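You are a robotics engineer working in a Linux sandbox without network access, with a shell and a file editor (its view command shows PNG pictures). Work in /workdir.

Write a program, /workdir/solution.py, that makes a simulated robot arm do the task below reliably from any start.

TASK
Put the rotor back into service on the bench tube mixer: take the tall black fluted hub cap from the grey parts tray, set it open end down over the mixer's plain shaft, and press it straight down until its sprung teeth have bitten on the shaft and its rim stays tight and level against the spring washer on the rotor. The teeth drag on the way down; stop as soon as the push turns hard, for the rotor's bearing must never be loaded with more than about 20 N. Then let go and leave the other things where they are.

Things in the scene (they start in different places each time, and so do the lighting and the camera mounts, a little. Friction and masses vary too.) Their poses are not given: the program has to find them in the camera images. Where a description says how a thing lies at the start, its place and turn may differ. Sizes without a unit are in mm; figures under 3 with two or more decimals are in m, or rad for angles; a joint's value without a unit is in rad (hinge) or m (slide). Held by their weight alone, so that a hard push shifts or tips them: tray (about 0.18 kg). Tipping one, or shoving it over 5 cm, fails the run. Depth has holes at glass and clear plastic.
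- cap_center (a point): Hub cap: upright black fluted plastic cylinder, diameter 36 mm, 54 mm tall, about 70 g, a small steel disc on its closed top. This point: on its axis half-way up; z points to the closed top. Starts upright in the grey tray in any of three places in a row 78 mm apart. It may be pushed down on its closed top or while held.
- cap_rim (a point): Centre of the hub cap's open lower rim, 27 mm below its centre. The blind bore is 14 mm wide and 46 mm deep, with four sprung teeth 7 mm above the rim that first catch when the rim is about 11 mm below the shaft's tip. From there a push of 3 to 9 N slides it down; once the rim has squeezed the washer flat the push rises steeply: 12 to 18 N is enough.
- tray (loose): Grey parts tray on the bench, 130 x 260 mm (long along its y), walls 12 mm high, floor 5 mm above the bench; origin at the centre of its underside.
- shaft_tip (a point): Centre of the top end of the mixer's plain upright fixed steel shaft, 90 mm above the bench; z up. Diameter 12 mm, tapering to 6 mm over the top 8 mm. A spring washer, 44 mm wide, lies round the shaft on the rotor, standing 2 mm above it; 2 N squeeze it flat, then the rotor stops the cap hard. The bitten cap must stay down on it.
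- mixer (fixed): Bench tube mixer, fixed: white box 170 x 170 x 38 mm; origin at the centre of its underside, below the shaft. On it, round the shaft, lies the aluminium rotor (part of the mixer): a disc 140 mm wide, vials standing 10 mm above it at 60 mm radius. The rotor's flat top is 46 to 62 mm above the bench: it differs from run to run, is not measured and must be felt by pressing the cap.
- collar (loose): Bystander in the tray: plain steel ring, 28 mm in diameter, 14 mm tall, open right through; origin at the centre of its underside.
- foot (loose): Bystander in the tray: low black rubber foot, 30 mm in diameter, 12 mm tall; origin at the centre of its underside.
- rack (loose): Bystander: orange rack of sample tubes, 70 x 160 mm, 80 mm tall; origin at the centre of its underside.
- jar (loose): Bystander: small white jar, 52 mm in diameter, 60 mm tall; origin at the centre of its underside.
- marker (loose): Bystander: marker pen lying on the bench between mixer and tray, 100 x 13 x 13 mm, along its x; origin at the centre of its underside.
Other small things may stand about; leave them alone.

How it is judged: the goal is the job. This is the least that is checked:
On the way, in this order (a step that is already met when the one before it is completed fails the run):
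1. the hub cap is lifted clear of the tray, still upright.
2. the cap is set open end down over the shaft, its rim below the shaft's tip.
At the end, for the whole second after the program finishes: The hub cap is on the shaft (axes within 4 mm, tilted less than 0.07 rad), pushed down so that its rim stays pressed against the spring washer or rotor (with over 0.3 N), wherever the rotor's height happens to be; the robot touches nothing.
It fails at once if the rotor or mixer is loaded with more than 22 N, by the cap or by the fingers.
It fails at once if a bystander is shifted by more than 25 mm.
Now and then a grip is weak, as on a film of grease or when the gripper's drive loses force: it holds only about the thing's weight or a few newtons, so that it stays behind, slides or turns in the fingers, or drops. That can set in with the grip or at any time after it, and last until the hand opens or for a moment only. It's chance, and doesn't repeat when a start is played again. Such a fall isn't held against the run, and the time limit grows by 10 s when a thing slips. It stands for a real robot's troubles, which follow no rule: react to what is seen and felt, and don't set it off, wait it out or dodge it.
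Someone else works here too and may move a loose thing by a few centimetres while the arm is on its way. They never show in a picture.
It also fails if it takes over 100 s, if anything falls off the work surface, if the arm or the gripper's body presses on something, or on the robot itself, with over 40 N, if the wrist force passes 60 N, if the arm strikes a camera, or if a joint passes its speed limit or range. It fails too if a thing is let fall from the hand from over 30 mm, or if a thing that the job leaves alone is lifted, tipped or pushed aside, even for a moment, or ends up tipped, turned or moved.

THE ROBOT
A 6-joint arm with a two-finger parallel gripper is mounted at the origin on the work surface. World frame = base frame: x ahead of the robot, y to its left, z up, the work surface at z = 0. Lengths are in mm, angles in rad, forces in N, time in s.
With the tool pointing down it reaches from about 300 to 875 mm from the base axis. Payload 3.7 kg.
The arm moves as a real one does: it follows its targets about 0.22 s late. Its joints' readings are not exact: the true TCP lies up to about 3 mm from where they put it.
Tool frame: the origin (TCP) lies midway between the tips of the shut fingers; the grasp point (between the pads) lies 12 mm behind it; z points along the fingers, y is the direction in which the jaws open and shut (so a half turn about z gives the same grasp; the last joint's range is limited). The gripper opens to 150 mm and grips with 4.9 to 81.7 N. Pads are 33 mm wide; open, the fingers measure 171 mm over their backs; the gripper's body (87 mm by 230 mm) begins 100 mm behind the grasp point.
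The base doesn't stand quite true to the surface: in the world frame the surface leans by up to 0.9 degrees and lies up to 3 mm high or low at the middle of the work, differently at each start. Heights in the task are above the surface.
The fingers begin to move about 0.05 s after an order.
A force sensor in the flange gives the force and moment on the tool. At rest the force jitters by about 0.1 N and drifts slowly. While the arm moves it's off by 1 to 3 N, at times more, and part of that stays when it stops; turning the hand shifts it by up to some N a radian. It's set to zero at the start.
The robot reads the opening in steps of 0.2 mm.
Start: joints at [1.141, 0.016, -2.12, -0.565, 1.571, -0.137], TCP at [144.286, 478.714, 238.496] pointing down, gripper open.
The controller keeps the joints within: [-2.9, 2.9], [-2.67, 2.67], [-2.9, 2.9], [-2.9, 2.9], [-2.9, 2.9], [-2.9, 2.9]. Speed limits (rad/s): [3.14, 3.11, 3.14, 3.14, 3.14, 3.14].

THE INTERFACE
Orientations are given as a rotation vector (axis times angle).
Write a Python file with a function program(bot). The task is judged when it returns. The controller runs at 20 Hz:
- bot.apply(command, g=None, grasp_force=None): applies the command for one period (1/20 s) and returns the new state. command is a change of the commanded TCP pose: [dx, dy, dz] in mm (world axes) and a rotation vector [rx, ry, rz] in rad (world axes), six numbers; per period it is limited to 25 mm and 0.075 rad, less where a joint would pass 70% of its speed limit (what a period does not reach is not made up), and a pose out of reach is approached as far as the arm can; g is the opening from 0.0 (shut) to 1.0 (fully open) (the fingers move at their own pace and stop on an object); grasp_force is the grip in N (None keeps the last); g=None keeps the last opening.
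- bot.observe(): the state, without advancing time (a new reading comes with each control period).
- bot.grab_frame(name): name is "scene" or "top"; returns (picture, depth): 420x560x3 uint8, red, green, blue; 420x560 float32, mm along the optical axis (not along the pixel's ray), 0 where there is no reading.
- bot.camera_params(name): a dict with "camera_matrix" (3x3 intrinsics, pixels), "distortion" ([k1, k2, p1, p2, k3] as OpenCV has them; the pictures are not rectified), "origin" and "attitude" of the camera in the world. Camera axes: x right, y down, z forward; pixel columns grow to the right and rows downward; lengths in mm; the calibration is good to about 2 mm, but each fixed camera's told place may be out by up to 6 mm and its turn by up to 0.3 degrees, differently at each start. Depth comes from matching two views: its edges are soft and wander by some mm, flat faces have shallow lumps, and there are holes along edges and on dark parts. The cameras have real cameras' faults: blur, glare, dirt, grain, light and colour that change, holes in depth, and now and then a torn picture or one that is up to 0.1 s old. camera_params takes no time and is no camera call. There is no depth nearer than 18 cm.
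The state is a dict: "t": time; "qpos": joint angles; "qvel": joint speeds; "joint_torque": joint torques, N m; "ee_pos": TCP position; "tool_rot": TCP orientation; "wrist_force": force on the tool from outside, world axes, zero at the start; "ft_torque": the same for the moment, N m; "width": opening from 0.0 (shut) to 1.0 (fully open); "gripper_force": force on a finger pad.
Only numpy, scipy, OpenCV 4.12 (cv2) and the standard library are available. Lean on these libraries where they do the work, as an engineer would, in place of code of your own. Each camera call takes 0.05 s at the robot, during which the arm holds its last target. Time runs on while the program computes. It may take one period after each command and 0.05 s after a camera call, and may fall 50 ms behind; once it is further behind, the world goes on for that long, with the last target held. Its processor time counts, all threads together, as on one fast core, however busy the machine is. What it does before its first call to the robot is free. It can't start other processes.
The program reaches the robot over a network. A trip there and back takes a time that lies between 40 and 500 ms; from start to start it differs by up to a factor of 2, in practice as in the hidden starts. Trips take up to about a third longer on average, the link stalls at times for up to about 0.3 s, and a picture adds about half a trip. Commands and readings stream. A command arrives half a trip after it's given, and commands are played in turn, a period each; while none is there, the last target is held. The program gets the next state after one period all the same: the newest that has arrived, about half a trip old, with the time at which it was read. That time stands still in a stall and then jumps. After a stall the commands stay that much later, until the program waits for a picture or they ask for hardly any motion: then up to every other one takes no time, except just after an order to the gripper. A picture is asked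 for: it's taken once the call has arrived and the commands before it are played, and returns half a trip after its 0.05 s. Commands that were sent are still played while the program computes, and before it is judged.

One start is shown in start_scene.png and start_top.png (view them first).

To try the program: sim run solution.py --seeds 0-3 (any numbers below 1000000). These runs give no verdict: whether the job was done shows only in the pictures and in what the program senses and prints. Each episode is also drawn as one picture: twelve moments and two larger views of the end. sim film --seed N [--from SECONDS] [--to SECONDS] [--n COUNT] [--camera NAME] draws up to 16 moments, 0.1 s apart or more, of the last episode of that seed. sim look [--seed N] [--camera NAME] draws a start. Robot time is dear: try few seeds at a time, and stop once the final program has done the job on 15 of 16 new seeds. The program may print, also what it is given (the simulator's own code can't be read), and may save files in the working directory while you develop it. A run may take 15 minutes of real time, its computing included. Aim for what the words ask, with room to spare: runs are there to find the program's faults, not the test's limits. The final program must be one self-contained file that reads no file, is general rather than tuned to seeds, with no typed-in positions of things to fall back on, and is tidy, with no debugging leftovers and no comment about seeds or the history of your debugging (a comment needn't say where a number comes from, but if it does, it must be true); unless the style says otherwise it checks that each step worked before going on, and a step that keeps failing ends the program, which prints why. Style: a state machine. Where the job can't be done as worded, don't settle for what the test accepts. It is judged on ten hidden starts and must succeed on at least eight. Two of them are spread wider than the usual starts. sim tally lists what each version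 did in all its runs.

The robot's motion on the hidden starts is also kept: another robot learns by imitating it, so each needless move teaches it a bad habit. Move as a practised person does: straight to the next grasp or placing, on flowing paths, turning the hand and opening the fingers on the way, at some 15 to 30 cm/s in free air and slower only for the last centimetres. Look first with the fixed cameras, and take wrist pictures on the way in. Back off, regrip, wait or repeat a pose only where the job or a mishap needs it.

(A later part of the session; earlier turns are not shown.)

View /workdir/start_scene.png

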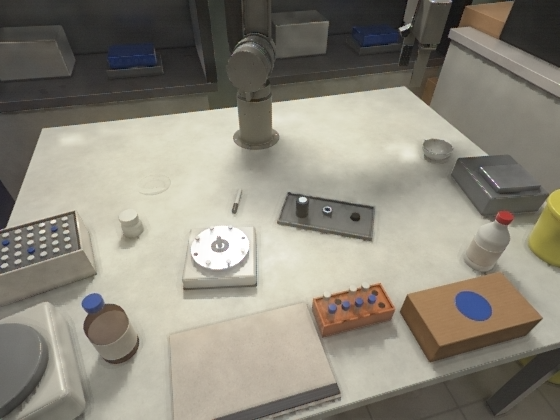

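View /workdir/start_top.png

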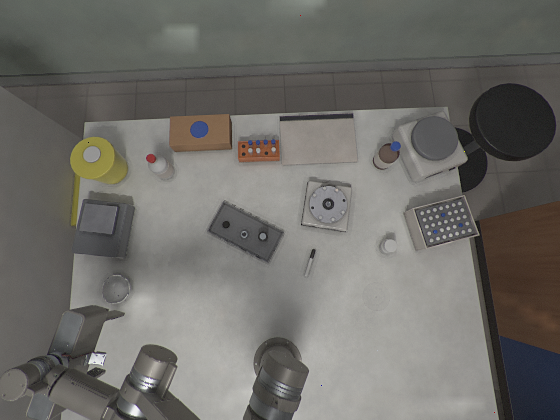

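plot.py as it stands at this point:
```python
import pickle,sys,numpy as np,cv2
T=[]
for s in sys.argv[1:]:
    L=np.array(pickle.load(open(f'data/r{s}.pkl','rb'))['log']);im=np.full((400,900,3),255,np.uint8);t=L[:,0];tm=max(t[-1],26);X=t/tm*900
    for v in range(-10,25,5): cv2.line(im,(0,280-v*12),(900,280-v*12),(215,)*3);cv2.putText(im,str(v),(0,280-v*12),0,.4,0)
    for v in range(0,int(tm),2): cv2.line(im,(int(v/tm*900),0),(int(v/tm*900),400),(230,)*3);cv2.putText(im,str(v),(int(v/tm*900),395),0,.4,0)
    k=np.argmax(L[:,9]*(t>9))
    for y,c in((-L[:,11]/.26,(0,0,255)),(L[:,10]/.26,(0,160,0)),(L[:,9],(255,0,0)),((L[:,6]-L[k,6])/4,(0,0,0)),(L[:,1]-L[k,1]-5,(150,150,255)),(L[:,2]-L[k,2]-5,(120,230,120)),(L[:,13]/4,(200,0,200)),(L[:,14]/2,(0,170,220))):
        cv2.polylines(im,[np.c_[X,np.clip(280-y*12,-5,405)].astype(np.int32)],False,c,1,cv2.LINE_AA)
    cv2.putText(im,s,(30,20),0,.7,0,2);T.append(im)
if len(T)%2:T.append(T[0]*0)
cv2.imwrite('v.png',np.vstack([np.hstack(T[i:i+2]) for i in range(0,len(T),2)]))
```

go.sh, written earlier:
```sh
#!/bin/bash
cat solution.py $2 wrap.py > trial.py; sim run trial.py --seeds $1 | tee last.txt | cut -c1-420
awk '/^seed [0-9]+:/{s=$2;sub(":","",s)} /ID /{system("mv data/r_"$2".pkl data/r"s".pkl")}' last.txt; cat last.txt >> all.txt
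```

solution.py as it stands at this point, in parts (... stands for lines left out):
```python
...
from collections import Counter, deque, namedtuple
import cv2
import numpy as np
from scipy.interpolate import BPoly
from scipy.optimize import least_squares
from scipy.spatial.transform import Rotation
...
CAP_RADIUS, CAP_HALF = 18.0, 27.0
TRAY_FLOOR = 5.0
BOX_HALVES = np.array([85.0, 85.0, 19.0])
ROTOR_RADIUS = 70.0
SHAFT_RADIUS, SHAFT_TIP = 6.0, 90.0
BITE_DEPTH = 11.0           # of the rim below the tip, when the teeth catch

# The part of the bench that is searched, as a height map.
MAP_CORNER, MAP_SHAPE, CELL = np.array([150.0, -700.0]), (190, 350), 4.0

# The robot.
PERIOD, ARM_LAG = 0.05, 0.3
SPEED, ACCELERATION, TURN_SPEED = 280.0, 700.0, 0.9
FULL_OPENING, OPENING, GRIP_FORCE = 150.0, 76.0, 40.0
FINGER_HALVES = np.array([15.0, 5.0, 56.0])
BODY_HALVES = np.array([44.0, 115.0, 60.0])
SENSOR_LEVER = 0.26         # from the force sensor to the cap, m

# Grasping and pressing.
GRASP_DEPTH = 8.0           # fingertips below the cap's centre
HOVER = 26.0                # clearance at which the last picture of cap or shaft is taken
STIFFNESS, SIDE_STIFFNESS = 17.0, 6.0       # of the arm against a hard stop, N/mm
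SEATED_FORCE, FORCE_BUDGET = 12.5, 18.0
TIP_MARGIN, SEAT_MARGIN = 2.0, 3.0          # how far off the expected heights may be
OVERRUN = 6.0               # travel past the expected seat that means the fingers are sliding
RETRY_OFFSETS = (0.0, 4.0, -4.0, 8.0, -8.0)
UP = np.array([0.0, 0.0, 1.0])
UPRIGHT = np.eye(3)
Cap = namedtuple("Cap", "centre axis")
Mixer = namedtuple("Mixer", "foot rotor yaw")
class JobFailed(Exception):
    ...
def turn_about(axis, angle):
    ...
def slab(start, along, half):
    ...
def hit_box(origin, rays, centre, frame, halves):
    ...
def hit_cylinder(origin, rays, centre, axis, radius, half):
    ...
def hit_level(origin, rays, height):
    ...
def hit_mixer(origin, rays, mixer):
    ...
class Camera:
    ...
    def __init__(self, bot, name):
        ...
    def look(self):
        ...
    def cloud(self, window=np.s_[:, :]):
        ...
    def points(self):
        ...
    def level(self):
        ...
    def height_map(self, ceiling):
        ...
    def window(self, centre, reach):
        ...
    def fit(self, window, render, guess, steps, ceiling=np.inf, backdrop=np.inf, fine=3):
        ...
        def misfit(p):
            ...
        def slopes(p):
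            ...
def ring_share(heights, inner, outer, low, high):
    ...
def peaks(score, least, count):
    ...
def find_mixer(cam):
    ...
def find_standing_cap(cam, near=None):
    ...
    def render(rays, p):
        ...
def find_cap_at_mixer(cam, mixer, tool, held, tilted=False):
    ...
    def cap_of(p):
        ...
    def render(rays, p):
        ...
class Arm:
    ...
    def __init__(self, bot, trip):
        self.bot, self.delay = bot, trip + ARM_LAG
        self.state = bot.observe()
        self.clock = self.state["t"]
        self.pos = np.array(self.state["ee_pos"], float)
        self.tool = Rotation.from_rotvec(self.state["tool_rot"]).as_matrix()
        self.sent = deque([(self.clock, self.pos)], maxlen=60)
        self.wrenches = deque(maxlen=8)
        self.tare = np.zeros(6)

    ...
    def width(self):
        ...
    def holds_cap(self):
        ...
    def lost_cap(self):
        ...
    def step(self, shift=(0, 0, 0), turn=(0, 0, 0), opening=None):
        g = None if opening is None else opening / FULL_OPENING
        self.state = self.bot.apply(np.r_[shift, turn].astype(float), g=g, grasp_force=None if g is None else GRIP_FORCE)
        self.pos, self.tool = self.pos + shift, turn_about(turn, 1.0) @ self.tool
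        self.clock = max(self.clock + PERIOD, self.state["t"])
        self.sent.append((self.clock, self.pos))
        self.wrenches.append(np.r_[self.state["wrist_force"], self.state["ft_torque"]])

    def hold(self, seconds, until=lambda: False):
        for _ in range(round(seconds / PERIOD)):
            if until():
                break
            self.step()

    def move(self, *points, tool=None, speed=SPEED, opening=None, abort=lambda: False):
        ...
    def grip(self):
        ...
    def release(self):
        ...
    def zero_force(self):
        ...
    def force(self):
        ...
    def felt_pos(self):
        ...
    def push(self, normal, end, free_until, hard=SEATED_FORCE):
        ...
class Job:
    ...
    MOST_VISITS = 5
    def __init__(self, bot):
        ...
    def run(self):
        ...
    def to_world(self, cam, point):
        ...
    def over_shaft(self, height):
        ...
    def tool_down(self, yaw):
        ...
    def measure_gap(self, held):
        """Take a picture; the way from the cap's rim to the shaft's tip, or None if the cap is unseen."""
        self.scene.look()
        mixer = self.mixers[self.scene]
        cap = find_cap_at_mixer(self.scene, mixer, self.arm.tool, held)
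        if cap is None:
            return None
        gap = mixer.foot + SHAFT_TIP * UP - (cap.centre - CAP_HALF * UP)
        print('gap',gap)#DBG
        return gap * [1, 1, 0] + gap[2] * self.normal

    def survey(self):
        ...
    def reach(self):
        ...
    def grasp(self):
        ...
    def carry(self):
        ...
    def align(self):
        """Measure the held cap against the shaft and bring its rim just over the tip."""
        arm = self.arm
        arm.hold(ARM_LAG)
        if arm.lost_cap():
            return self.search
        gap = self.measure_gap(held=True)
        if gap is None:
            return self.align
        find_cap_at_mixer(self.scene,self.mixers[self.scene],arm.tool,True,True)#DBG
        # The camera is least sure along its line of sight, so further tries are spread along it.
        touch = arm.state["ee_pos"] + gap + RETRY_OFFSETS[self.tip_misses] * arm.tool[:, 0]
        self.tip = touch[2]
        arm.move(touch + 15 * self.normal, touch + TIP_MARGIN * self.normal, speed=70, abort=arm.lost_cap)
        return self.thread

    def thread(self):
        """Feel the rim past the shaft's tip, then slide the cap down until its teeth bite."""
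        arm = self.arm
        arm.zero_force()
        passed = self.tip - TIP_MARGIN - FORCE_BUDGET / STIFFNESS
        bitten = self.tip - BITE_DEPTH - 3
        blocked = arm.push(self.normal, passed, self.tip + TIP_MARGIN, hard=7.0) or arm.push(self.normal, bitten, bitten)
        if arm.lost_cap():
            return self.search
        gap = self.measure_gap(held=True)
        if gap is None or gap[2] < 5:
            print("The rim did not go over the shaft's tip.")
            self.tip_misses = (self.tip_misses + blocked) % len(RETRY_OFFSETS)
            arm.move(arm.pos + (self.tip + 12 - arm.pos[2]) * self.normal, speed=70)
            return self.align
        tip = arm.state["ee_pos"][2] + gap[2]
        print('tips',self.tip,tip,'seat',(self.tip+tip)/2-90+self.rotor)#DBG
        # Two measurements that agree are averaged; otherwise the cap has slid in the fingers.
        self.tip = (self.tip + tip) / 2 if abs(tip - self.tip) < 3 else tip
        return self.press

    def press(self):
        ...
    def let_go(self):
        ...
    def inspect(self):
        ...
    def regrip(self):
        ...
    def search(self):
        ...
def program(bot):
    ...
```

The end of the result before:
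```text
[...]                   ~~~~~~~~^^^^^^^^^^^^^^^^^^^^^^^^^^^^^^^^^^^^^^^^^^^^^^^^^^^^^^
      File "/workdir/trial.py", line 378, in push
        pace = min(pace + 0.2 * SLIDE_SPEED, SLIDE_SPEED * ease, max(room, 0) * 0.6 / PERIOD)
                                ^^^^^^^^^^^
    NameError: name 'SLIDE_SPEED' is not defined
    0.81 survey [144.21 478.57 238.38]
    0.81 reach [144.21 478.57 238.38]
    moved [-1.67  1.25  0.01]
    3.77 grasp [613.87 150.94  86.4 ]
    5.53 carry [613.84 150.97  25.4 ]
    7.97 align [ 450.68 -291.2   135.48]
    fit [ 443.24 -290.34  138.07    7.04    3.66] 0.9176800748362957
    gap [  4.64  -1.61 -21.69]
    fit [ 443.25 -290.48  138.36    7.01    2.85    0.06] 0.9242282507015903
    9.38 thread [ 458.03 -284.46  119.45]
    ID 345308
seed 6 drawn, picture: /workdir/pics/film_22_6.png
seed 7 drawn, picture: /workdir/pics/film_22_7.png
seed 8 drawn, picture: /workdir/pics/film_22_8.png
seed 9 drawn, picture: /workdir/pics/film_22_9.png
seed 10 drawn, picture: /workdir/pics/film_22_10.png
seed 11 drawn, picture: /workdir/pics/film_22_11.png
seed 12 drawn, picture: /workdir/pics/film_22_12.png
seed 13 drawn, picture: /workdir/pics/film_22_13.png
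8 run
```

```bash
cd /workdir; cat > edlib.py <<'E'
s=open('solution.py').read()
def between(a,b,new):
    global s
    i=s.index(a);j=s.index(b,i);s=s[:i]+new+s[j:]
def rep(a,b):
    global s
    assert s.count(a)==1,(s.count(a),a)
    s=s.replace(a,b)
def save(): open('solution.py','w').write(s)
E
cat > lint.py <<'E'
import dis,builtins,types,re,sys,importlib
f=sys.argv[1];S=importlib.import_module(f[:-3]);src=open(f).read();bad=0
def walk(c):
    global bad
    for i in dis.get_instructions(c):
        if i.opname=='LOAD_GLOBAL' and not hasattr(S,i.argval) and not hasattr(builtins,i.argval): print('undefined',i.argval);bad=1
    for k in c.co_consts:
        if isinstance(k,types.CodeType): walk(k)
walk(compile(src,f,'exec'))
for a in set(re.findall(r'(?:self|arm|cam)\.(\w+)',src)):
    if not re.search(r'def %s\b|\b%s\b[\w\., ]* = '%(a,a),src): print('attr?',a);bad=1
for n in vars(S):
    if not n.startswith('_') and len(re.findall(r'\b%s\b'%n,src))<2 and n!='program': print('unused',n)
sys.exit(bad)
E
sed -i 's/> trial.py; sim/> trial.py; python3 lint.py trial.py || exit; sim/' go.sh
grep -n "SLIDE_SPEED =\|def refresh" solution.py; python3 - <<'E'
from edlib import *
rep('SPEED, ACCELERATION, TURN_SPEED = 280.0, 700.0, 0.9','SPEED, SLIDE_SPEED, ACCELERATION, TURN_SPEED = 280.0, 16.0, 700.0, 0.9')
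rep('''    def hold(self''','''    def refresh(self):
        """Read the state after a picture; True if the arm had arrived by then."""
        self.state = self.bot.observe()
        return np.linalg.norm(self.state["ee_pos"] - self.pos) < 4

    def hold(self''')
rep('''        mixer = self.mixers[self.scene]
        cap = find_cap_at_mixer(self.scene, mixer, self.arm.tool, held)''','''        if not self.arm.refresh():
            self.scene.look()
            self.arm.refresh()
        mixer = self.mixers[self.scene]
        cap = find_cap_at_mixer(self.scene, mixer, self.arm.tool, held)''')
rep('deque(maxlen=8)','deque(maxlen=10)')
save()
E
./go.sh 6-7 | grep -v dict_values
```

```text
unused BODY_HALVES
unused UPRIGHT
seed 6: ran (23.91 s, 0.63 s of it while the program computed)
  peaks (forces smoothed over 0.04 s; joint_speed as a share of its limit): {'wrist_N': 15.32, 'joint_speed': 0.25}
  printed:
    0.94 survey [144.06 478.23 237.97]
    0.94 reach [144.06 478.23 237.97]
    moved [-2.07  1.53  0.02]
    3.49 grasp [457.51 185.02  86.91]
    5.35 carry [457.44 185.02  25.91]
    7.95 align [ 515.41 -314.75  136.4 ]
    fit [ 515.91 -313.56  140.86    1.47    9.5 ] 0.9156272927366104
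    gap [  1.33  -0.58 -24.85]
    fit [ 516.48 -313.72  140.98    0.73    7.2     0.03] 0.9108087679516251
    9.43 thread [ 516.8  -314.26  114.26]
    fit [ 517.51 -314.72  105.48    1.5     2.98] 0.9353197674418605
    gap [-0.27  0.58 10.53]
    tips 112.26245713918604 109.57353082771839 seat 68.52264277180112
    14.13 press [ 516.67 -314.25   97.96]
    PRESS True 0.013450388976792738 -1.780363056161903
    20.59 let_go [ 515.51 -314.26   66.74]
    21.95 inspect [ 516.33 -314.27  171.4 ]
    fit [ 517.44 -314.81   70.76] 0.9770674079221682
    gap [-0.21  0.68 45.26]
    proud -2.864066567343052
    The cap is seated on the rotor.
    ID 350424
seed 7: ran (22.47 s, 0.68 s of it while the program computed)
  peaks (forces smoothed over 0.04 s; joint_speed as a share of its limit): {'wrist_N': 14.45, 'joint_speed': 0.19}
  printed:
    0.91 survey [144.06 478.22 237.76]
    0.91 reach [144.06 478.22 237.76]
    moved [ 0.84 -1.05 -0.  ]
    3.54 grasp [526.98 226.65  88.57]
    5.38 carry [527.05 226.75  27.57]
    7.68 align [ 553.19 -203.49  133.66]
    fit [ 550.38 -198.73  141.02    4.08    5.65] 0.918133129303749
    gap [  2.99  -1.32 -24.82]
    fit [ 550.55 -198.79  141.02    3.93    4.62    0.01] 0.9204284621270085
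    9.19 thread [ 556.66 -203.36  111.81]
    fit [ 552.44 -200.35  103.91    4.96   -0.99] 0.9126001456664239
    gap [ 0.93  0.31 12.29]
    tips 109.81374198957803 109.84314323167094 seat 79.19063378358463
    13.90 press [ 556.81 -203.16   95.48]
    PRESS True 0.45611373462625693 -1.9209485975716944
    19.21 let_go [ 556.97 -202.95   77.27]
    20.51 inspect [ 556.15 -204.05  168.66]
    fit [ 554.24 -201.53   83.67] 0.9862448418156808
    gap [-0.87  1.48 32.52]
    proud -1.886803273443732
    The cap is seated on the rotor.
    ID 288744
seed 6 drawn, picture: /workdir/pics/film_24_6.png
seed 7 drawn, picture: /workdir/pics/film_24_7.png
2 run
```

```bash
cd /workdir; ./go.sh 8-15 | grep -Ev "dict_values|fit|drawn|printed|survey|ID"; python3 plot.py 8 9 10 11 12 13 14 15
```

View /workdir/v.png

```text
unused BODY_HALVES
unused UPRIGHT
seed 8: ran (21.54 s, 0.52 s of it while the program computed)
  peaks (forces smoothed over 0.04 s; joint_speed as a share of its limit): {'wrist_N': 13.21, 'joint_speed': 0.18}
    0.74 reach [144.06 478.22 237.77]
    moved [-0.19 -0.35  0.  ]
    3.37 grasp [553.66 241.09  84.12]
    5.08 carry [553.65 241.07  23.12]
    7.48 align [ 587.74 -204.88  135.63]
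    gap [  3.4    0.4  -24.68]
    8.85 thread [ 591.34 -203.31  113.93]
    gap [0.97 0.75 9.82]
    tips 111.92849150150177 109.47895164126113 seat 82.62217968476753
    13.01 press [ 591.31 -203.37   97.66]
    PRESS True -0.3149671691209477 -2.786740275602938
    18.48 let_go [ 591.27 -203.43   79.84]
    19.73 inspect [ 591.43 -203.11  170.63]
    gap [ 1.32  1.76 30.4 ]
    proud -2.3186270509978897
    The cap is seated on the rotor.
seed 9: ran (22.56 s, 0.57 s of it while the program computed)
  peaks (forces smoothed over 0.04 s; joint_speed as a share of its limit): {'wrist_N': 13.89, 'joint_speed': 0.21}
    1.13 reach [144.22 478.57 238.38]
    moved [-0.98 -0.68  0.01]
    3.17 grasp [409.53 353.11  84.59]
    5.22 carry [409.48 353.08  23.59]
    8.47 align [ 508.23 -336.18  136.52]
    gap [  4.    -1.93 -24.17]
    10.17 thread [ 512.1  -337.45  114.59]
    gap [ 0.7   0.83 11.64]
    tips 112.59078263310447 110.7043857816509 seat 82.76762107677085
    15.03 press [ 511.98 -337.51   98.3 ]
    PRESS True 1.4024996103149903 -0.14954277120901338
    19.02 let_go [ 511.89 -337.55   82.62]
    20.43 inspect [ 512.52 -337.21  171.52]
    gap [ 0.77  1.07 30.03]
    proud -1.1504215294580291
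    The cap is seated on the rotor.
seed 10: ran (22.85 s, 0.62 s of it while the program computed)
  peaks (forces smoothed over 0.04 s; joint_speed as a share of its limit): {'wrist_N': 15.47, 'joint_speed': 0.3}
    0.97 reach [144.05 478.22 237.96]
    moved [ 0.58 -2.28 -0.02]
    3.86 grasp [468.96  42.32  85.84]
    5.72 carry [468.9   42.39  24.84]
    7.73 align [ 516.26 -298.53  132.72]
    gap [  2.53  -1.89 -23.7 ]
    9.26 thread [ 518.9  -299.12  111.81]
    gap [-1.   -0.07 11.11]
    tips 109.81041093200938 108.22797319382407 seat 79.92875531805554
    13.98 press [ 518.78 -298.99   95.48]
    PRESS True 0.276561063598308 -1.9295473703906652
    19.58 let_go [ 518.32 -298.69   78.  ]
    20.88 inspect [ 518.99 -299.42  167.72]
    gap [ 0.65 -0.48 30.94]
    proud -1.8461820985996695
    The cap is seated on the rotor.
seed 11: ran (23.43 s, 0.66 s of it while the program computed)
  peaks (forces smoothed over 0.04 s; joint_speed as a share of its limit): {'wrist_N': 13.39, 'joint_speed': 0.26}
    0.92 reach [144.07 478.22 237.77]
    moved [-1.4   0.47 -0.01]
    3.57 grasp [586.6  320.72  81.96]
    5.41 carry [586.63 320.68  20.96]
    7.91 align [ 478.22 -146.83  134.16]
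    gap [  1.94   2.85 -24.87]
    9.43 thread [ 480.7  -143.1   112.25]
    gap [ 0.61  0.11 11.46]
    tips 110.25197903118286 109.23617124190673 seat 68.78901988892606
    14.02 press [ 480.78 -143.19   95.93]
    PRESS True 0.27912241251897285 -2.0042321903314644
    20.15 let_go [ 480.89 -143.32   66.78]
    21.50 inspect [ 480.4  -142.73  169.16]
    gap [-1.91 -0.42 41.1 ]
    proud -0.14070535208180956
    The cap is seated on the rotor.
seed 12: ran (21.35 s, 0.47 s of it while the program computed)
  peaks (forces smoothed over 0.04 s; joint_speed as a share of its limit): {'wrist_N': 16.23, 'joint_speed': 0.21}
    0.68 reach [144.06 478.21 237.76]
    moved [-0.06 -1.57  0.01]
    3.06 grasp [509.56 351.33  80.61]
    4.77 carry [509.68 351.27  19.61]
    7.42 align [ 544.24 -164.85  134.68]
    gap [  4.13  -1.84 -24.28]
    8.82 thread [ 548.96 -165.63  113.39]
    gap [-1.63  1.01 10.21]
    tips 111.39227373258794 109.41360905449206 seat 69.1137937768192
    12.82 press [ 549.2  -165.74   97.1 ]
    PRESS True 0.5348125681411062 -1.791860109453964
    18.23 let_go [ 549.54 -165.9    67.32]
    19.52 inspect [ 548.05 -165.19  169.68]
    gap [-2.43  0.85 43.35]
    proud -2.061486368032213
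    The cap is seated on the rotor.
seed 13: ran (21.24 s, 0.45 s of it while the program computed)
  peaks (forces smoothed over 0.04 s; joint_speed as a share of its limit): {'wrist_N': 14.32, 'joint_speed': 0.23}
    0.75 reach [144.22 478.56 238.36]
    moved [-1.67  1.25  0.01]
    3.77 grasp [613.87 150.94  86.4 ]
    5.53 carry [613.84 150.97  25.4 ]
    7.97 align [ 450.68 -291.2   135.48]
    gap [  4.68  -1.61 -21.58]
    9.37 thread [ 455.66 -291.99  116.25]
    gap [-0.28  0.15  9.46]
    tips 114.25477738317306 110.60058162101566 seat 70.74004809505269
    13.61 press [ 455.6  -291.93   99.94]
    PRESS True 1.617880795800346 0.18566698874154497
    18.06 let_go [ 454.04 -291.91   69.1 ]
    19.36 inspect [ 454.42 -292.26  170.48]
    gap [ 1.09 -1.26 43.22]
    proud -1.5333387684516282
    The cap is seated on the rotor.
seed 14: ran (22.75 s, 0.49 s of it while the program computed)
  peaks (forces smoothed over 0.04 s; joint_speed as a share of its limit): {'wrist_N': 14.1, 'joint_speed': 0.25}
    1.01 reach [144.06 478.23 237.97]
    moved [ 0.32 -0.77  0.01]
    3.60 grasp [489.46 145.65  83.83]
    5.58 carry [489.53 145.62  22.83]
    7.72 align [ 477.24 -225.89  135.28]
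    gap [  1.88  -3.76 -22.91]
    9.29 thread [ 479.62 -228.75  115.1 ]
    gap [-1.29 -0.03 10.1 ]
    tips 113.1030818649478 110.27931829360244 seat 70.30535291558776
    13.92 press [ 479.76 -228.82   98.83]
    PRESS True 0.6610546878448957 -1.1144132989708595
    19.31 let_go [ 479.39 -229.05   69.19]
    20.72 inspect [ 478.54 -228.63  170.28]
    gap [-0.37 -0.04 42.8 ]
    proud -1.418432904352457
    The cap is seated on the rotor.
seed 15: ran (20.83 s, 0.46 s of it while the program computed)
  peaks (forces smoothed over 0.04 s; joint_speed as a share of its limit): {'wrist_N': 14.52, 'joint_speed': 0.2}
    0.80 reach [144.21 478.57 238.36]
    moved [-0.31 -0.47 -0.01]
    3.81 grasp [624.36 193.3   88.09]
    5.64 carry [624.39 193.42  27.09]
    7.79 align [ 525.38 -182.24  132.3 ]
    gap [  3.09  -2.03 -22.66]
    9.22 thread [ 528.87 -183.27  112.01]
    gap [-0.1   0.59 10.52]
    tips 110.01058386265464 107.29326873394268 seat 76.7324697641038
    13.47 press [ 528.93 -183.03   95.75]
    PRESS True 1.0852084940630249 -0.6437117526084819
    17.62 let_go [ 528.95 -182.86   76.09]
    18.92 inspect [ 528.6  -184.18  167.3 ]
    gap [-1.99  1.32 33.15]
    proud -1.2280410049519332
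    The cap is seated on the rotor.
8 run
```

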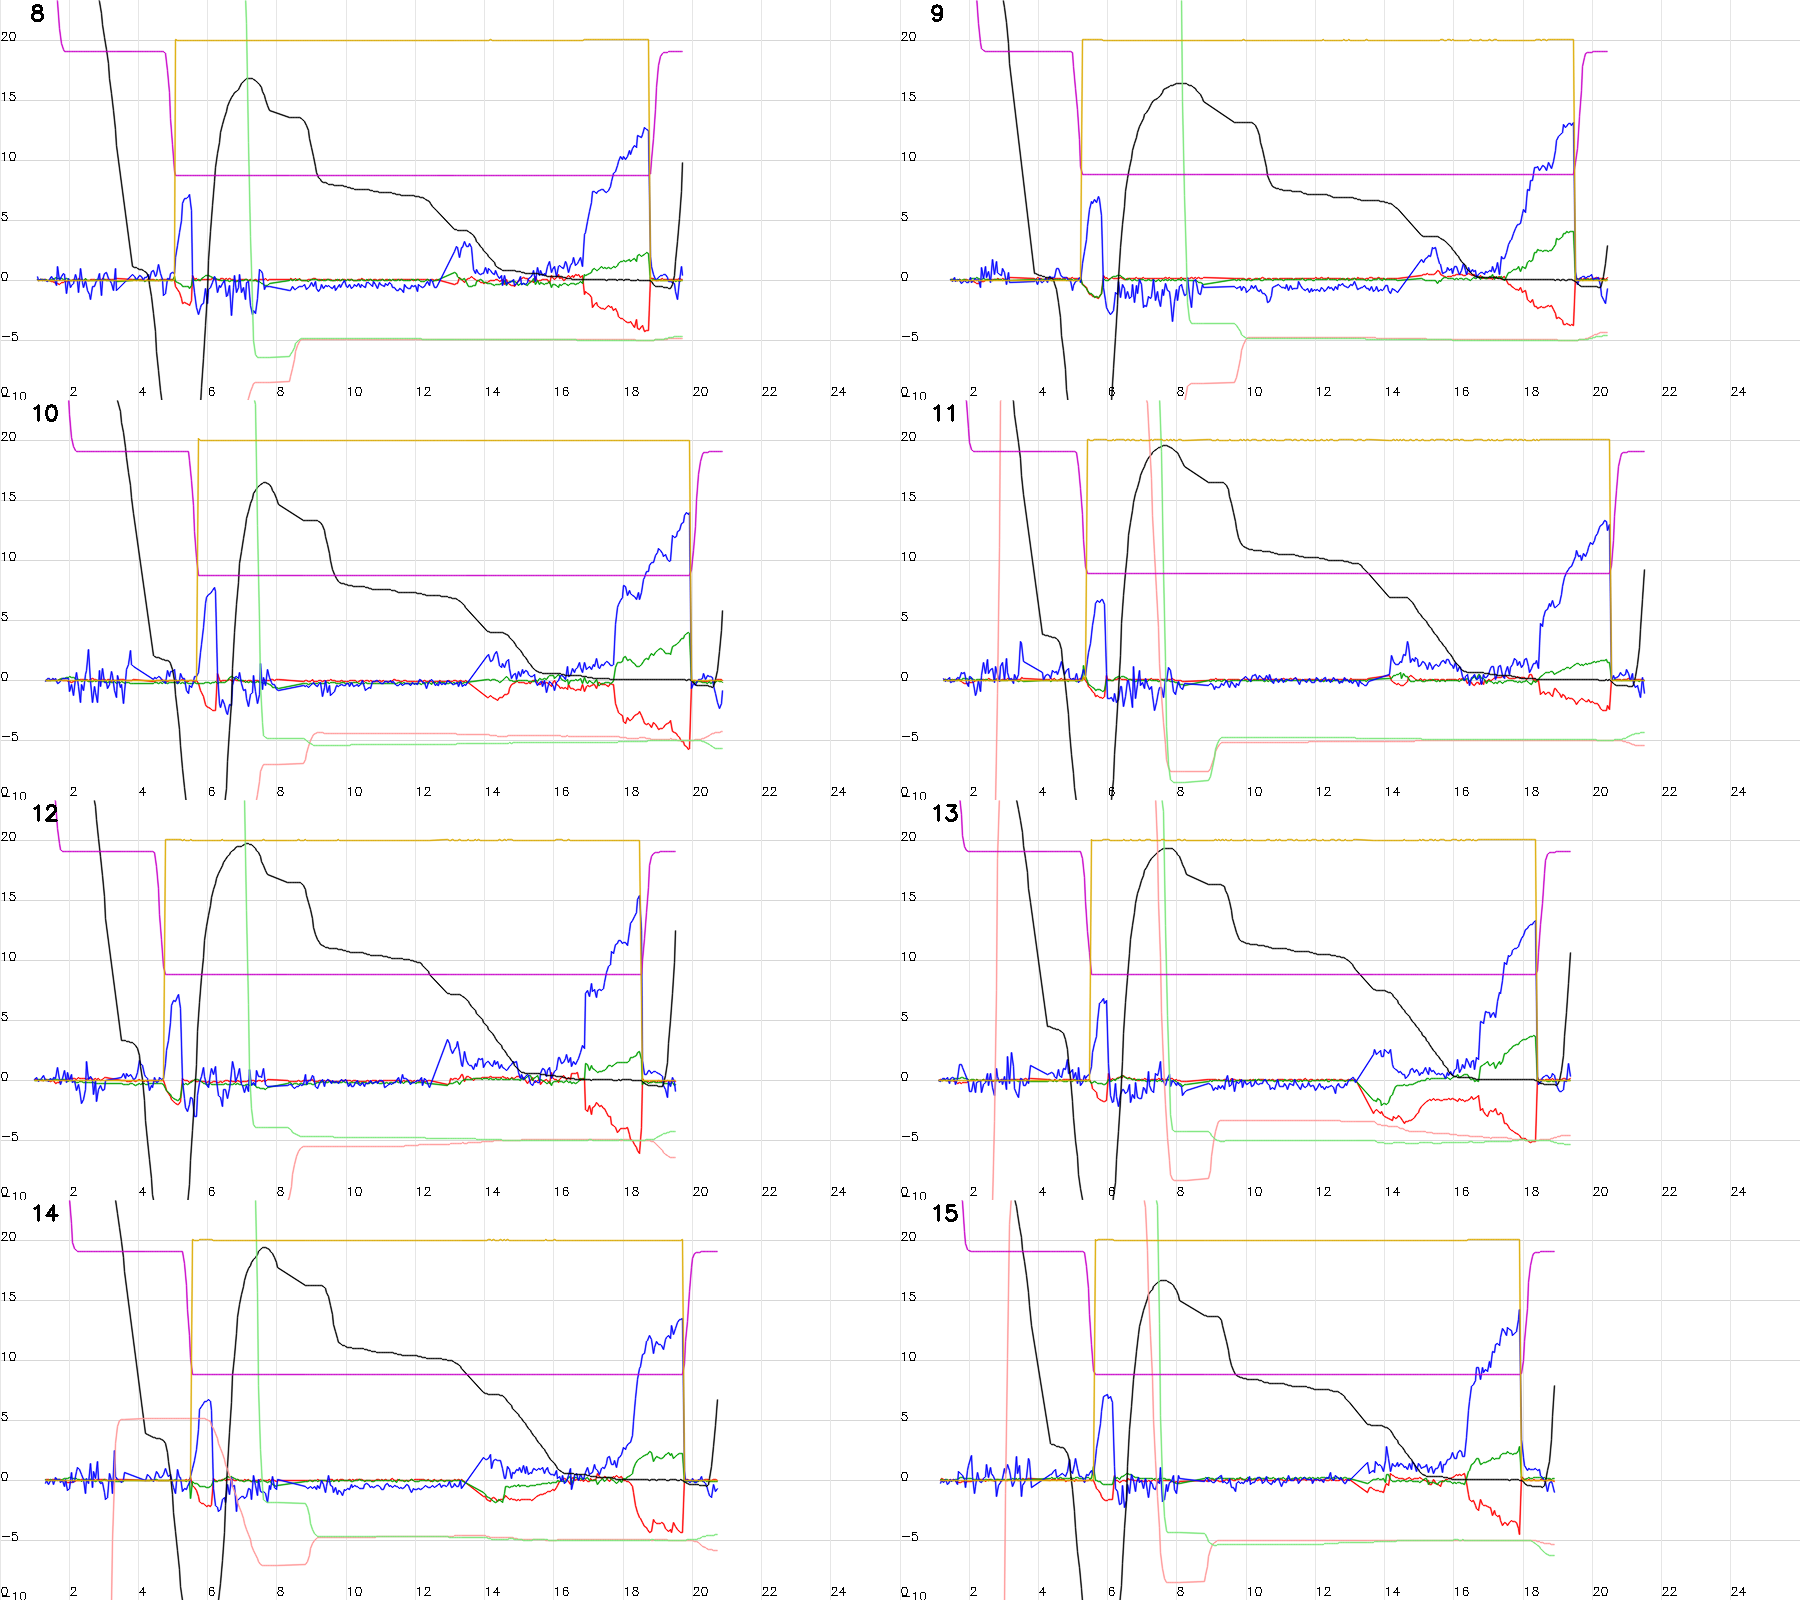

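```bash
cd /workdir; python3 - <<'E'
from edlib import *
rep('''        if arm.lost_cap():
            return self.search
        gap = self.measure_gap(held=True)
        if gap is None or gap[2] < 5:''','''        arm.hold(ARM_LAG / 2)
        if arm.lost_cap():
            return self.let_go
        gap = self.measure_gap(held=True)
        if gap is None or gap[2] < 5:''')
rep('''        if arm.lost_cap():
            return self.search
''','''        if arm.lost_cap():
            print("The cap has slipped out of the fingers.")
            return self.let_go
''')
save()
E
cat > fault.py <<'E'

import os as _os
_modes=open('modes.txt').read().split();_mode=_modes[0];print('MODE',_mode)
_step=Arm.step;_st=dict(n=0,k=0,al=0)
class _P:
    def __init__(s,b): s.b=b
    def observe(s): return s.b.observe()
    def apply(s,c,g=None,grasp_force=None):
        if g==0: _st['n']+=1
        if _st['n']==1:
            _st['k']+=1
            if _mode=='weak' and g==0: grasp_force=4.9
            if _mode.startswith('drop'):
                k=int(_mode[4:])
                if _st['k']==k: g=39/150
                if _st['k']==k+(14 if k<20 else 5): g=0
        return s.b.apply(c,g=g,grasp_force=grasp_force)
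_init=Arm.__init__
def _i(s,b,t): _init(s,_P(b),t)
Arm.__init__=_i
_sv=Job.survey
def survey(s):
    r=_sv(s)
    if _mode=='moved': s.cap=s.cap+[25,-30,0]
    return r
Job.survey=survey
_mg=Job.measure_gap
def _m(s,*a,**k):
    g=_mg(s,*a,**k);_st['al']+=1
    if _mode=='moved' and _st['al']==1: g=g+[-6.5,0,0]
    return g
Job.measure_gap=_m
E
cat > f.sh <<'E'
echo $2 > modes.txt; ./go.sh $1 fault.py | grep -Ev "dict_values|printed|survey|ID |unused|1 run"
E
bash f.sh 16 weak; bash f.sh 17 moved; bash f.sh 18 drop14; bash f.sh 19 drop34
```

```text
MODE weak
seed 16: ran (25.32 s, 0.53 s of it while the program computed)
  peaks (forces smoothed over 0.04 s; joint_speed as a share of its limit): {'wrist_N': 14.27, 'joint_speed': 0.2}
    MODE weak
    0.73 reach [144.07 478.23 237.97]
    moved [ 0.7  -0.83  0.  ]
    3.49 grasp [558.05 232.05  84.39]
    5.22 carry [558.04 231.99  23.39]
    7.42 align [ 533.21 -165.15  136.89]
    fit [ 532.73 -161.56  139.91    5.39    4.23] 0.897737556561086
    gap [  4.78  -0.15 -23.91]
    fit [ 532.63 -161.55  139.87    5.46    4.15    0.01] 0.8959276018099548
    8.82 thread [ 538.31 -164.27  115.76]
    fit [ 538.25 -162.11  104.12    6.15    3.49] 0.910941475826972
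    gap [-0.75  0.4  11.88]
    tips 113.75602456374443 112.19391141208554 seat 83.33991441374877
    13.21 press [ 538.31 -164.37   99.46]
    PRESS True -1.5184091723175328 -3.834640003054872
    22.22 let_go [ 538.13 -164.38   79.51]
    23.47 inspect [ 538.18 -163.8   171.89]
    fit [ 538.38 -161.66   83.61] 0.9780736100234926
    gap [-0.88 -0.05 32.39]
    proud -2.756772784914638
    The cap is seated on the rotor.
seed 16 drawn, picture: /workdir/pics/film_33_16.png
MODE moved
seed 17: ran (27.77 s, 0.76 s of it while the program computed)
  peaks (forces smoothed over 0.04 s; joint_speed as a share of its limit): {'wrist_N': 13.15, 'joint_speed': 0.2}
    MODE moved
    0.70 reach [144.04 478.22 237.75]
    moved [-26.18  30.2   -0.  ]
    3.91 grasp [657.24 139.94  87.87]
    5.83 carry [631.1  170.24  26.86]
    7.89 align [ 545.21 -173.97  133.11]
    fit [ 552.69 -173.07  139.96   -1.65    6.22] 0.9218071242397915
    gap [ -1.71  -2.51 -23.72]
    fit [ 552.61 -172.98  140.2    -1.38    9.07    0.04] 0.9270199826238054
    9.36 thread [ 537.61 -175.09  112.4 ]
    fit [ 544.04 -176.03  115.19   -1.35    2.96] 0.9380097879282219
    gap [6.94 0.45 1.05]
    The rim did not go over the shaft's tip.
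    12.93 align [ 537.55 -175.22  122.4 ]
    fit [ 543.   -175.76  127.03    0.28    4.54] 0.920883164673413
    gap [  7.98   0.18 -10.79]
    fit [ 542.98 -175.72  127.05    0.22    3.15   -0.02] 0.9199632014719411
    14.28 thread [ 549.63 -174.91  113.95]
    fit [ 552.16 -175.27  103.62    0.45    1.82] 0.9235395189003437
    gap [-1.18 -0.31 12.62]
    tips 111.95164818715277 110.3970518301052 seat 75.90116508696609
    18.83 press [ 549.44 -174.85   97.69]
    PRESS True -0.16464635734455157 -1.8738623783166304
    24.68 let_go [ 546.6  -175.36   74.03]
    25.93 inspect [ 546.07 -176.53  168.11]
    fit [ 552.48 -176.16   79.46] 0.9824695121951219
    gap [-1.5   0.58 36.78]
    proud -1.5091373176750267
    The cap is seated on the rotor.
seed 17 drawn, picture: /workdir/pics/film_34_17.png
MODE drop14
seed 18: ran (29.16 s, 0.62 s of it while the program computed)
  peaks (forces smoothed over 0.04 s; joint_speed as a share of its limit): {'wrist_N': 13.88, 'joint_speed': 0.22}
    MODE drop14
    0.78 reach [144.05 478.22 237.77]
    moved [0.65 0.58 0.01]
    3.07 grasp [386.39 414.72  83.66]
    4.99 carry [386.51 414.76  22.66]
    5.90 align [410.51 349.43 118.69]
    The cap has slipped out of the fingers.
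    6.19 let_go [410.51 349.43 118.69]
    7.45 inspect [409.74 349.19 169.09]
    7.88 search [409.74 349.19 169.09]
    8.18 reach [409.74 349.19 169.09]
    moved [-1.52  1.88 -0.01]
    9.55 grasp [387.69 416.87  83.69]
    11.28 carry [387.81 416.91  22.69]
    14.18 align [ 590.03 -139.3   134.09]
    fit [ 587.39 -134.85  139.02    7.43    6.89] 0.8984861976847729
    gap [  5.47  -4.16 -22.87]
    fit [ 587.31 -134.83  139.05    7.46    6.6     0.03] 0.8993766696349065
    15.68 thread [ 595.87 -142.17  114.14]
    fit [ 593.93 -139.16  103.68    7.44    2.02] 0.9
    gap [-1.06  0.15 12.47]
    tips 112.13830258417059 111.37123349070006 seat 75.43111612318218
    20.02 press [ 596.12 -142.09   97.85]
    PRESS True -0.5681512611412387 -2.794045605587357
    26.02 let_go [ 595.77 -141.81   72.64]
    27.32 inspect [ 594.31 -142.28  169.09]
    fit [ 593.82 -139.16   79.21] 0.9714983713355049
    gap [-0.96  0.15 36.95]
    proud -0.6250674731791293
    The cap is seated on the rotor.
seed 18 drawn, picture: /workdir/pics/film_35_18.png
MODE drop34
seed 19: ran (18.5 s, 0.97 s of it while the program computed)
  peaks (forces smoothed over 0.04 s; joint_speed as a share of its limit): {'wrist_N': 6.82, 'joint_speed': 0.2}
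    MODE drop34
    0.94 reach [144.07 478.23 237.97]
    moved [ 0.15 -1.49 -0.01]
    3.87 grasp [580.66 153.91  85.72]
    5.75 carry [580.73 153.97  24.72]
    7.65 align [ 453.25 -126.32  136.15]
    The cap has slipped out of the fingers.
    7.95 let_go [ 453.25 -126.32  136.15]
    9.09 inspect [ 452.98 -126.58  167.27]
    9.64 search [ 452.98 -126.58  167.27]
    9.94 search [ 452.98 -126.58  167.27]
    11.42 search [ 452.98 -126.58  167.27]
    12.90 search [ 452.98 -126.58  167.27]
    14.38 search [ 452.98 -126.58  167.27]
    Stopped: step 'search' was tried 5 times.
seed 19 drawn, picture: /workdir/pics/film_36_19.png
```

View /workdir/pics/film_36_19.png

```bash
cd /workdir; python3 plot.py 16 17; sed -n '/^class Job:/,$p' solution.py
```

View /workdir/v.png

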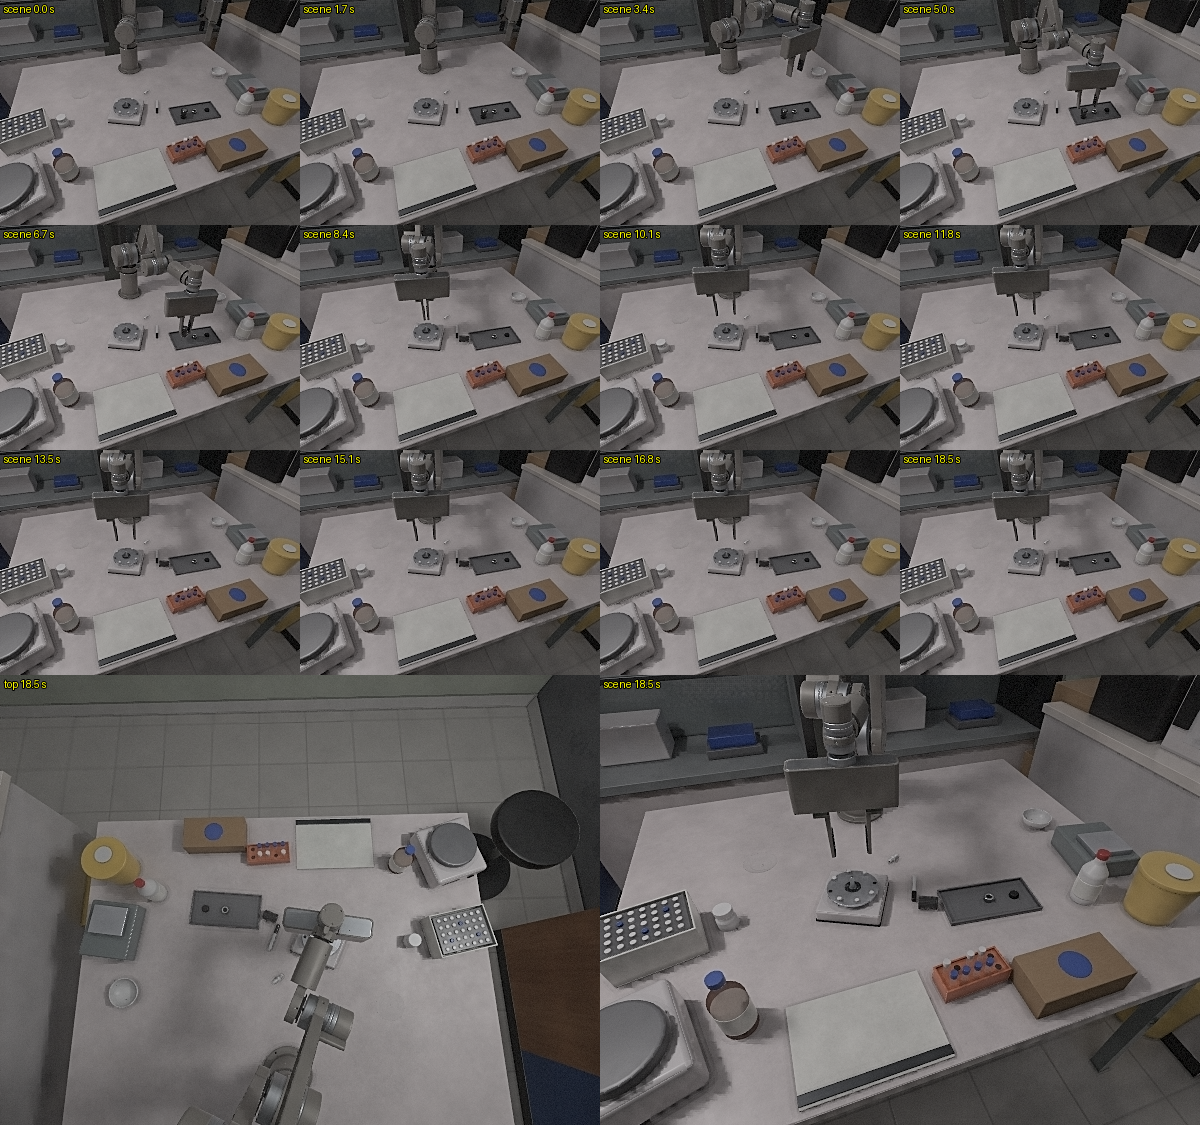

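```text
class Job:
    """The state machine: each state is a method that returns the next one."""

    MOST_VISITS = 5

    def __init__(self, bot):
        self.top = Camera(bot, "top")
        trip = np.clip(bot.observe()["t"] - PERIOD, 0.1, 0.7)
        self.scene = Camera(bot, "scene")
        self.arm = Arm(bot, trip)
        self.cameras = (self.top, self.scene)
        self.normal = np.mean([cam.bench_normal for cam in self.cameras], axis=0)
        # The bench lies nearer to z = 0 than the cameras can tell.
        self.bench_point = np.mean([cam.bench_point for cam in self.cameras], axis=0) * [1, 1, 0.3]
        self.mixers = {}        # as each camera sees it
        self.cap = None         # in the world
        self.tip = None         # the TCP's height when the cap's rim is level with the shaft's tip
        self.tip_misses = 0
        self.seated = False

    def run(self):
        state, visits = self.survey, Counter()
        while state is not None:
            visits[state] += 1
            if visits[state] > self.MOST_VISITS:
                raise JobFailed(f"step '{state.__name__}' was tried {self.MOST_VISITS} times")
            print('%.2f'%self.arm.state['t'],state.__name__,self.arm.pos.round(2))#DBG
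            state = state()

    def to_world(self, cam, point):
        """A point in a camera's bench frame in the world, taking the cameras' mean at the mixer as true."""
        point = point - self.mixers[cam].foot * [1, 1, 0] + self.shaft * [1, 1, 0]
        bench = self.bench_point[2] - self.normal[:2] @ (point - self.bench_point)[:2]
        return np.append(point[:2], bench) + point[2] * self.normal

    def over_shaft(self, height):
        return self.to_world(self.scene, self.mixers[self.scene].foot * [1, 1, 0] + height * UP)

    def tool_down(self, yaw):
        """The tool square to the bench, its x at `yaw`."""
        return Rotation.align_vectors(self.normal, UP)[0].as_matrix() @ turn_about(UP, yaw) @ np.diag([1.0, -1.0, -1.0])

    def measure_gap(self, held):
        """Take a picture; the way from the cap's rim to the shaft's tip, or None if the cap is unseen."""
        self.scene.look()
        if not self.arm.refresh():
            self.scene.look()
            self.arm.refresh()
        mixer = self.mixers[self.scene]
        cap = find_cap_at_mixer(self.scene, mixer, self.arm.tool, held)
        if cap is None:
            return None
        gap = mixer.foot + SHAFT_TIP * UP - (cap.centre - CAP_HALF * UP)
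        print('gap',gap)#DBG
        return gap * [1, 1, 0] + gap[2] * self.normal

    def survey(self):
        """Find mixer and cap with both cameras."""
        self.mixers = {cam: find_mixer(cam) for cam in self.cameras}
        caps = {cam: find_standing_cap(cam) for cam in self.cameras}
        print(self.mixers.values(),caps.values())#DBG
        if not (all(self.mixers.values()) and any(caps.values())):
            print("Mixer or cap not found in the pictures.")
            for cam in self.cameras:
                cam.look()
            return self.survey
        self.shaft = np.mean([mixer.foot for mixer in self.mixers.values()], axis=0)
        self.rotor = np.mean([mixer.rotor for mixer in self.mixers.values()])
        self.cap = np.mean([self.to_world(cam, cap.centre) for cam, cap in caps.items() if cap], axis=0)
        # With this turn of the hand the scene camera sees in between the fingers at the mixer.
        sight = self.scene.origin - self.shaft
        self.yaw = np.arctan2(sight[1], sight[0])
        return self.reach

    def reach(self):
        """Go over the cap and check that it is still there."""
        hover = self.cap + (CAP_HALF + HOVER) * UP
        self.arm.move(hover + 0.5 * max(self.arm.pos[2] - hover[2], 0) * UP, hover,
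                      tool=self.tool_down(self.yaw), opening=OPENING)
        self.scene.look()
        cap = find_standing_cap(self.scene, near=self.cap)
        if cap is None:
            return self.search
        centre = self.to_world(self.scene, cap.centre)
        moved = np.linalg.norm((centre - self.cap)[:2])
        print('moved',centre-self.cap)#DBG
        if moved > 4:
            self.cap = centre
        return self.grasp if moved < 60 else self.reach

    def grasp(self):
        arm = self.arm
        goal = self.cap - GRASP_DEPTH * self.normal
        above = np.append(goal[:2], arm.pos[2])
        arm.zero_force()
        if arm.move(above, above, goal, speed=150, abort=lambda: arm.force()[2] > 8) and arm.grip():
            return self.carry
        print("The cap was missed.")
        arm.release()
        arm.move(above)
        return self.search

    def carry(self):
        hover = self.over_shaft(SHAFT_TIP + HOVER + CAP_HALF - GRASP_DEPTH)
        rise = np.append(self.arm.pos[:2], hover[2])
        self.arm.move(rise, rise + 10 * UP, hover + 25 * UP, hover, tool=self.tool_down(self.yaw), abort=self.arm.lost_cap)
        return self.align

    def align(self):
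        """Measure the held cap against the shaft and bring its rim just over the tip."""
        arm = self.arm
        arm.hold(ARM_LAG)
        if arm.lost_cap():
            print("The cap has slipped out of the fingers.")
            return self.let_go
        gap = self.measure_gap(held=True)
        if gap is None:
            return self.align
        find_cap_at_mixer(self.scene,self.mixers[self.scene],arm.tool,True,True)#DBG
        # The camera is least sure along its line of sight, so further tries are spread along it.
        touch = arm.state["ee_pos"] + gap + RETRY_OFFSETS[self.tip_misses] * arm.tool[:, 0]
        self.tip = touch[2]
        arm.move(touch + 15 * self.normal, touch + TIP_MARGIN * self.normal, speed=70, abort=arm.lost_cap)
        return self.thread

    def thread(self):
        """Feel the rim past the shaft's tip, then slide the cap down until its teeth bite."""
        arm = self.arm
        arm.zero_force()
        passed = self.tip - TIP_MARGIN - FORCE_BUDGET / STIFFNESS
        bitten = self.tip - BITE_DEPTH - 3
        blocked = arm.push(self.normal, passed, self.tip + TIP_MARGIN, hard=7.0) or arm.push(self.normal, bitten, bitten)
        arm.hold(ARM_LAG / 2)
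        if arm.lost_cap():
            return self.let_go
        gap = self.measure_gap(held=True)
        if gap is None or gap[2] < 5:
            print("The rim did not go over the shaft's tip.")
            self.tip_misses = (self.tip_misses + blocked) % len(RETRY_OFFSETS)
            arm.move(arm.pos + (self.tip + 12 - arm.pos[2]) * self.normal, speed=70)
            return self.align
        tip = arm.state["ee_pos"][2] + gap[2]
        print('tips',self.tip,tip,'seat',(self.tip+tip)/2-90+self.rotor)#DBG
        # Two measurements that agree are averaged; otherwise the cap has slid in the fingers.
        self.tip = (self.tip + tip) / 2 if abs(tip - self.tip) < 3 else tip
        return self.press

    def press(self):
        """Slide the cap down until the push turns hard, which it must do at the rotor's height."""
        seat = self.tip - (SHAFT_TIP - self.rotor)
        hard = self.arm.push(self.normal, seat - OVERRUN, seat + SEAT_MARGIN)
        self.seated = hard and self.arm.pos[2] < seat + SEAT_MARGIN
        print('PRESS',hard,self.arm.state['ee_pos'][2]-seat,self.arm.pos[2]-seat)#DBG
        return self.let_go

    def let_go(self):
        self.arm.release()
        clear = self.over_shaft(SHAFT_TIP + 2 * CAP_HALF + HOVER)[2]
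        self.arm.move(self.arm.pos + (clear - self.arm.pos[2]) * self.normal)
        return self.inspect

    def inspect(self):
        """Done if the cap was felt to seat and is seen to have stayed down."""
        gap = self.measure_gap(held=False)
        if gap is None:
            return self.inspect if self.seated else self.search
        proud = SHAFT_TIP - gap[2] - self.rotor
        print('proud',proud)#DBG
        if self.seated and proud < 3:
            print("The cap is seated on the rotor.")
            return None
        print("The cap is not home yet.")
        self.cap = self.over_shaft(self.rotor + max(proud, 0) + CAP_HALF)
        return self.regrip

    def regrip(self):
        """Take hold of the cap where it sits on the shaft."""
        arm = self.arm
        goal = self.cap - GRASP_DEPTH * self.normal
        goal[:2] = arm.pos[:2] + (goal[2] - arm.pos[2]) * self.normal[:2]
        arm.move(goal, speed=150)
        arm.hold(arm.delay + 0.3)
        arm.zero_force()
        gap = self.measure_gap(held=True) if arm.grip() else None
        if gap is None:
            return self.let_go
        self.tip = arm.state["ee_pos"][2] + gap[2]
        return self.press

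    def search(self):
        self.arm.release()
        self.arm.move(np.append(self.arm.pos[:2], max(self.arm.pos[2], 110)))
        self.scene.look()
        cap = find_standing_cap(self.scene, near=self.cap)
        if cap is None:
            self.top.look()
            return self.search
        self.cap = self.to_world(self.scene, cap.centre)
        return self.reach


def program(bot):
    try:
        Job(bot).run()
    except JobFailed as reason:
        print(f"Stopped: {reason}.")
```

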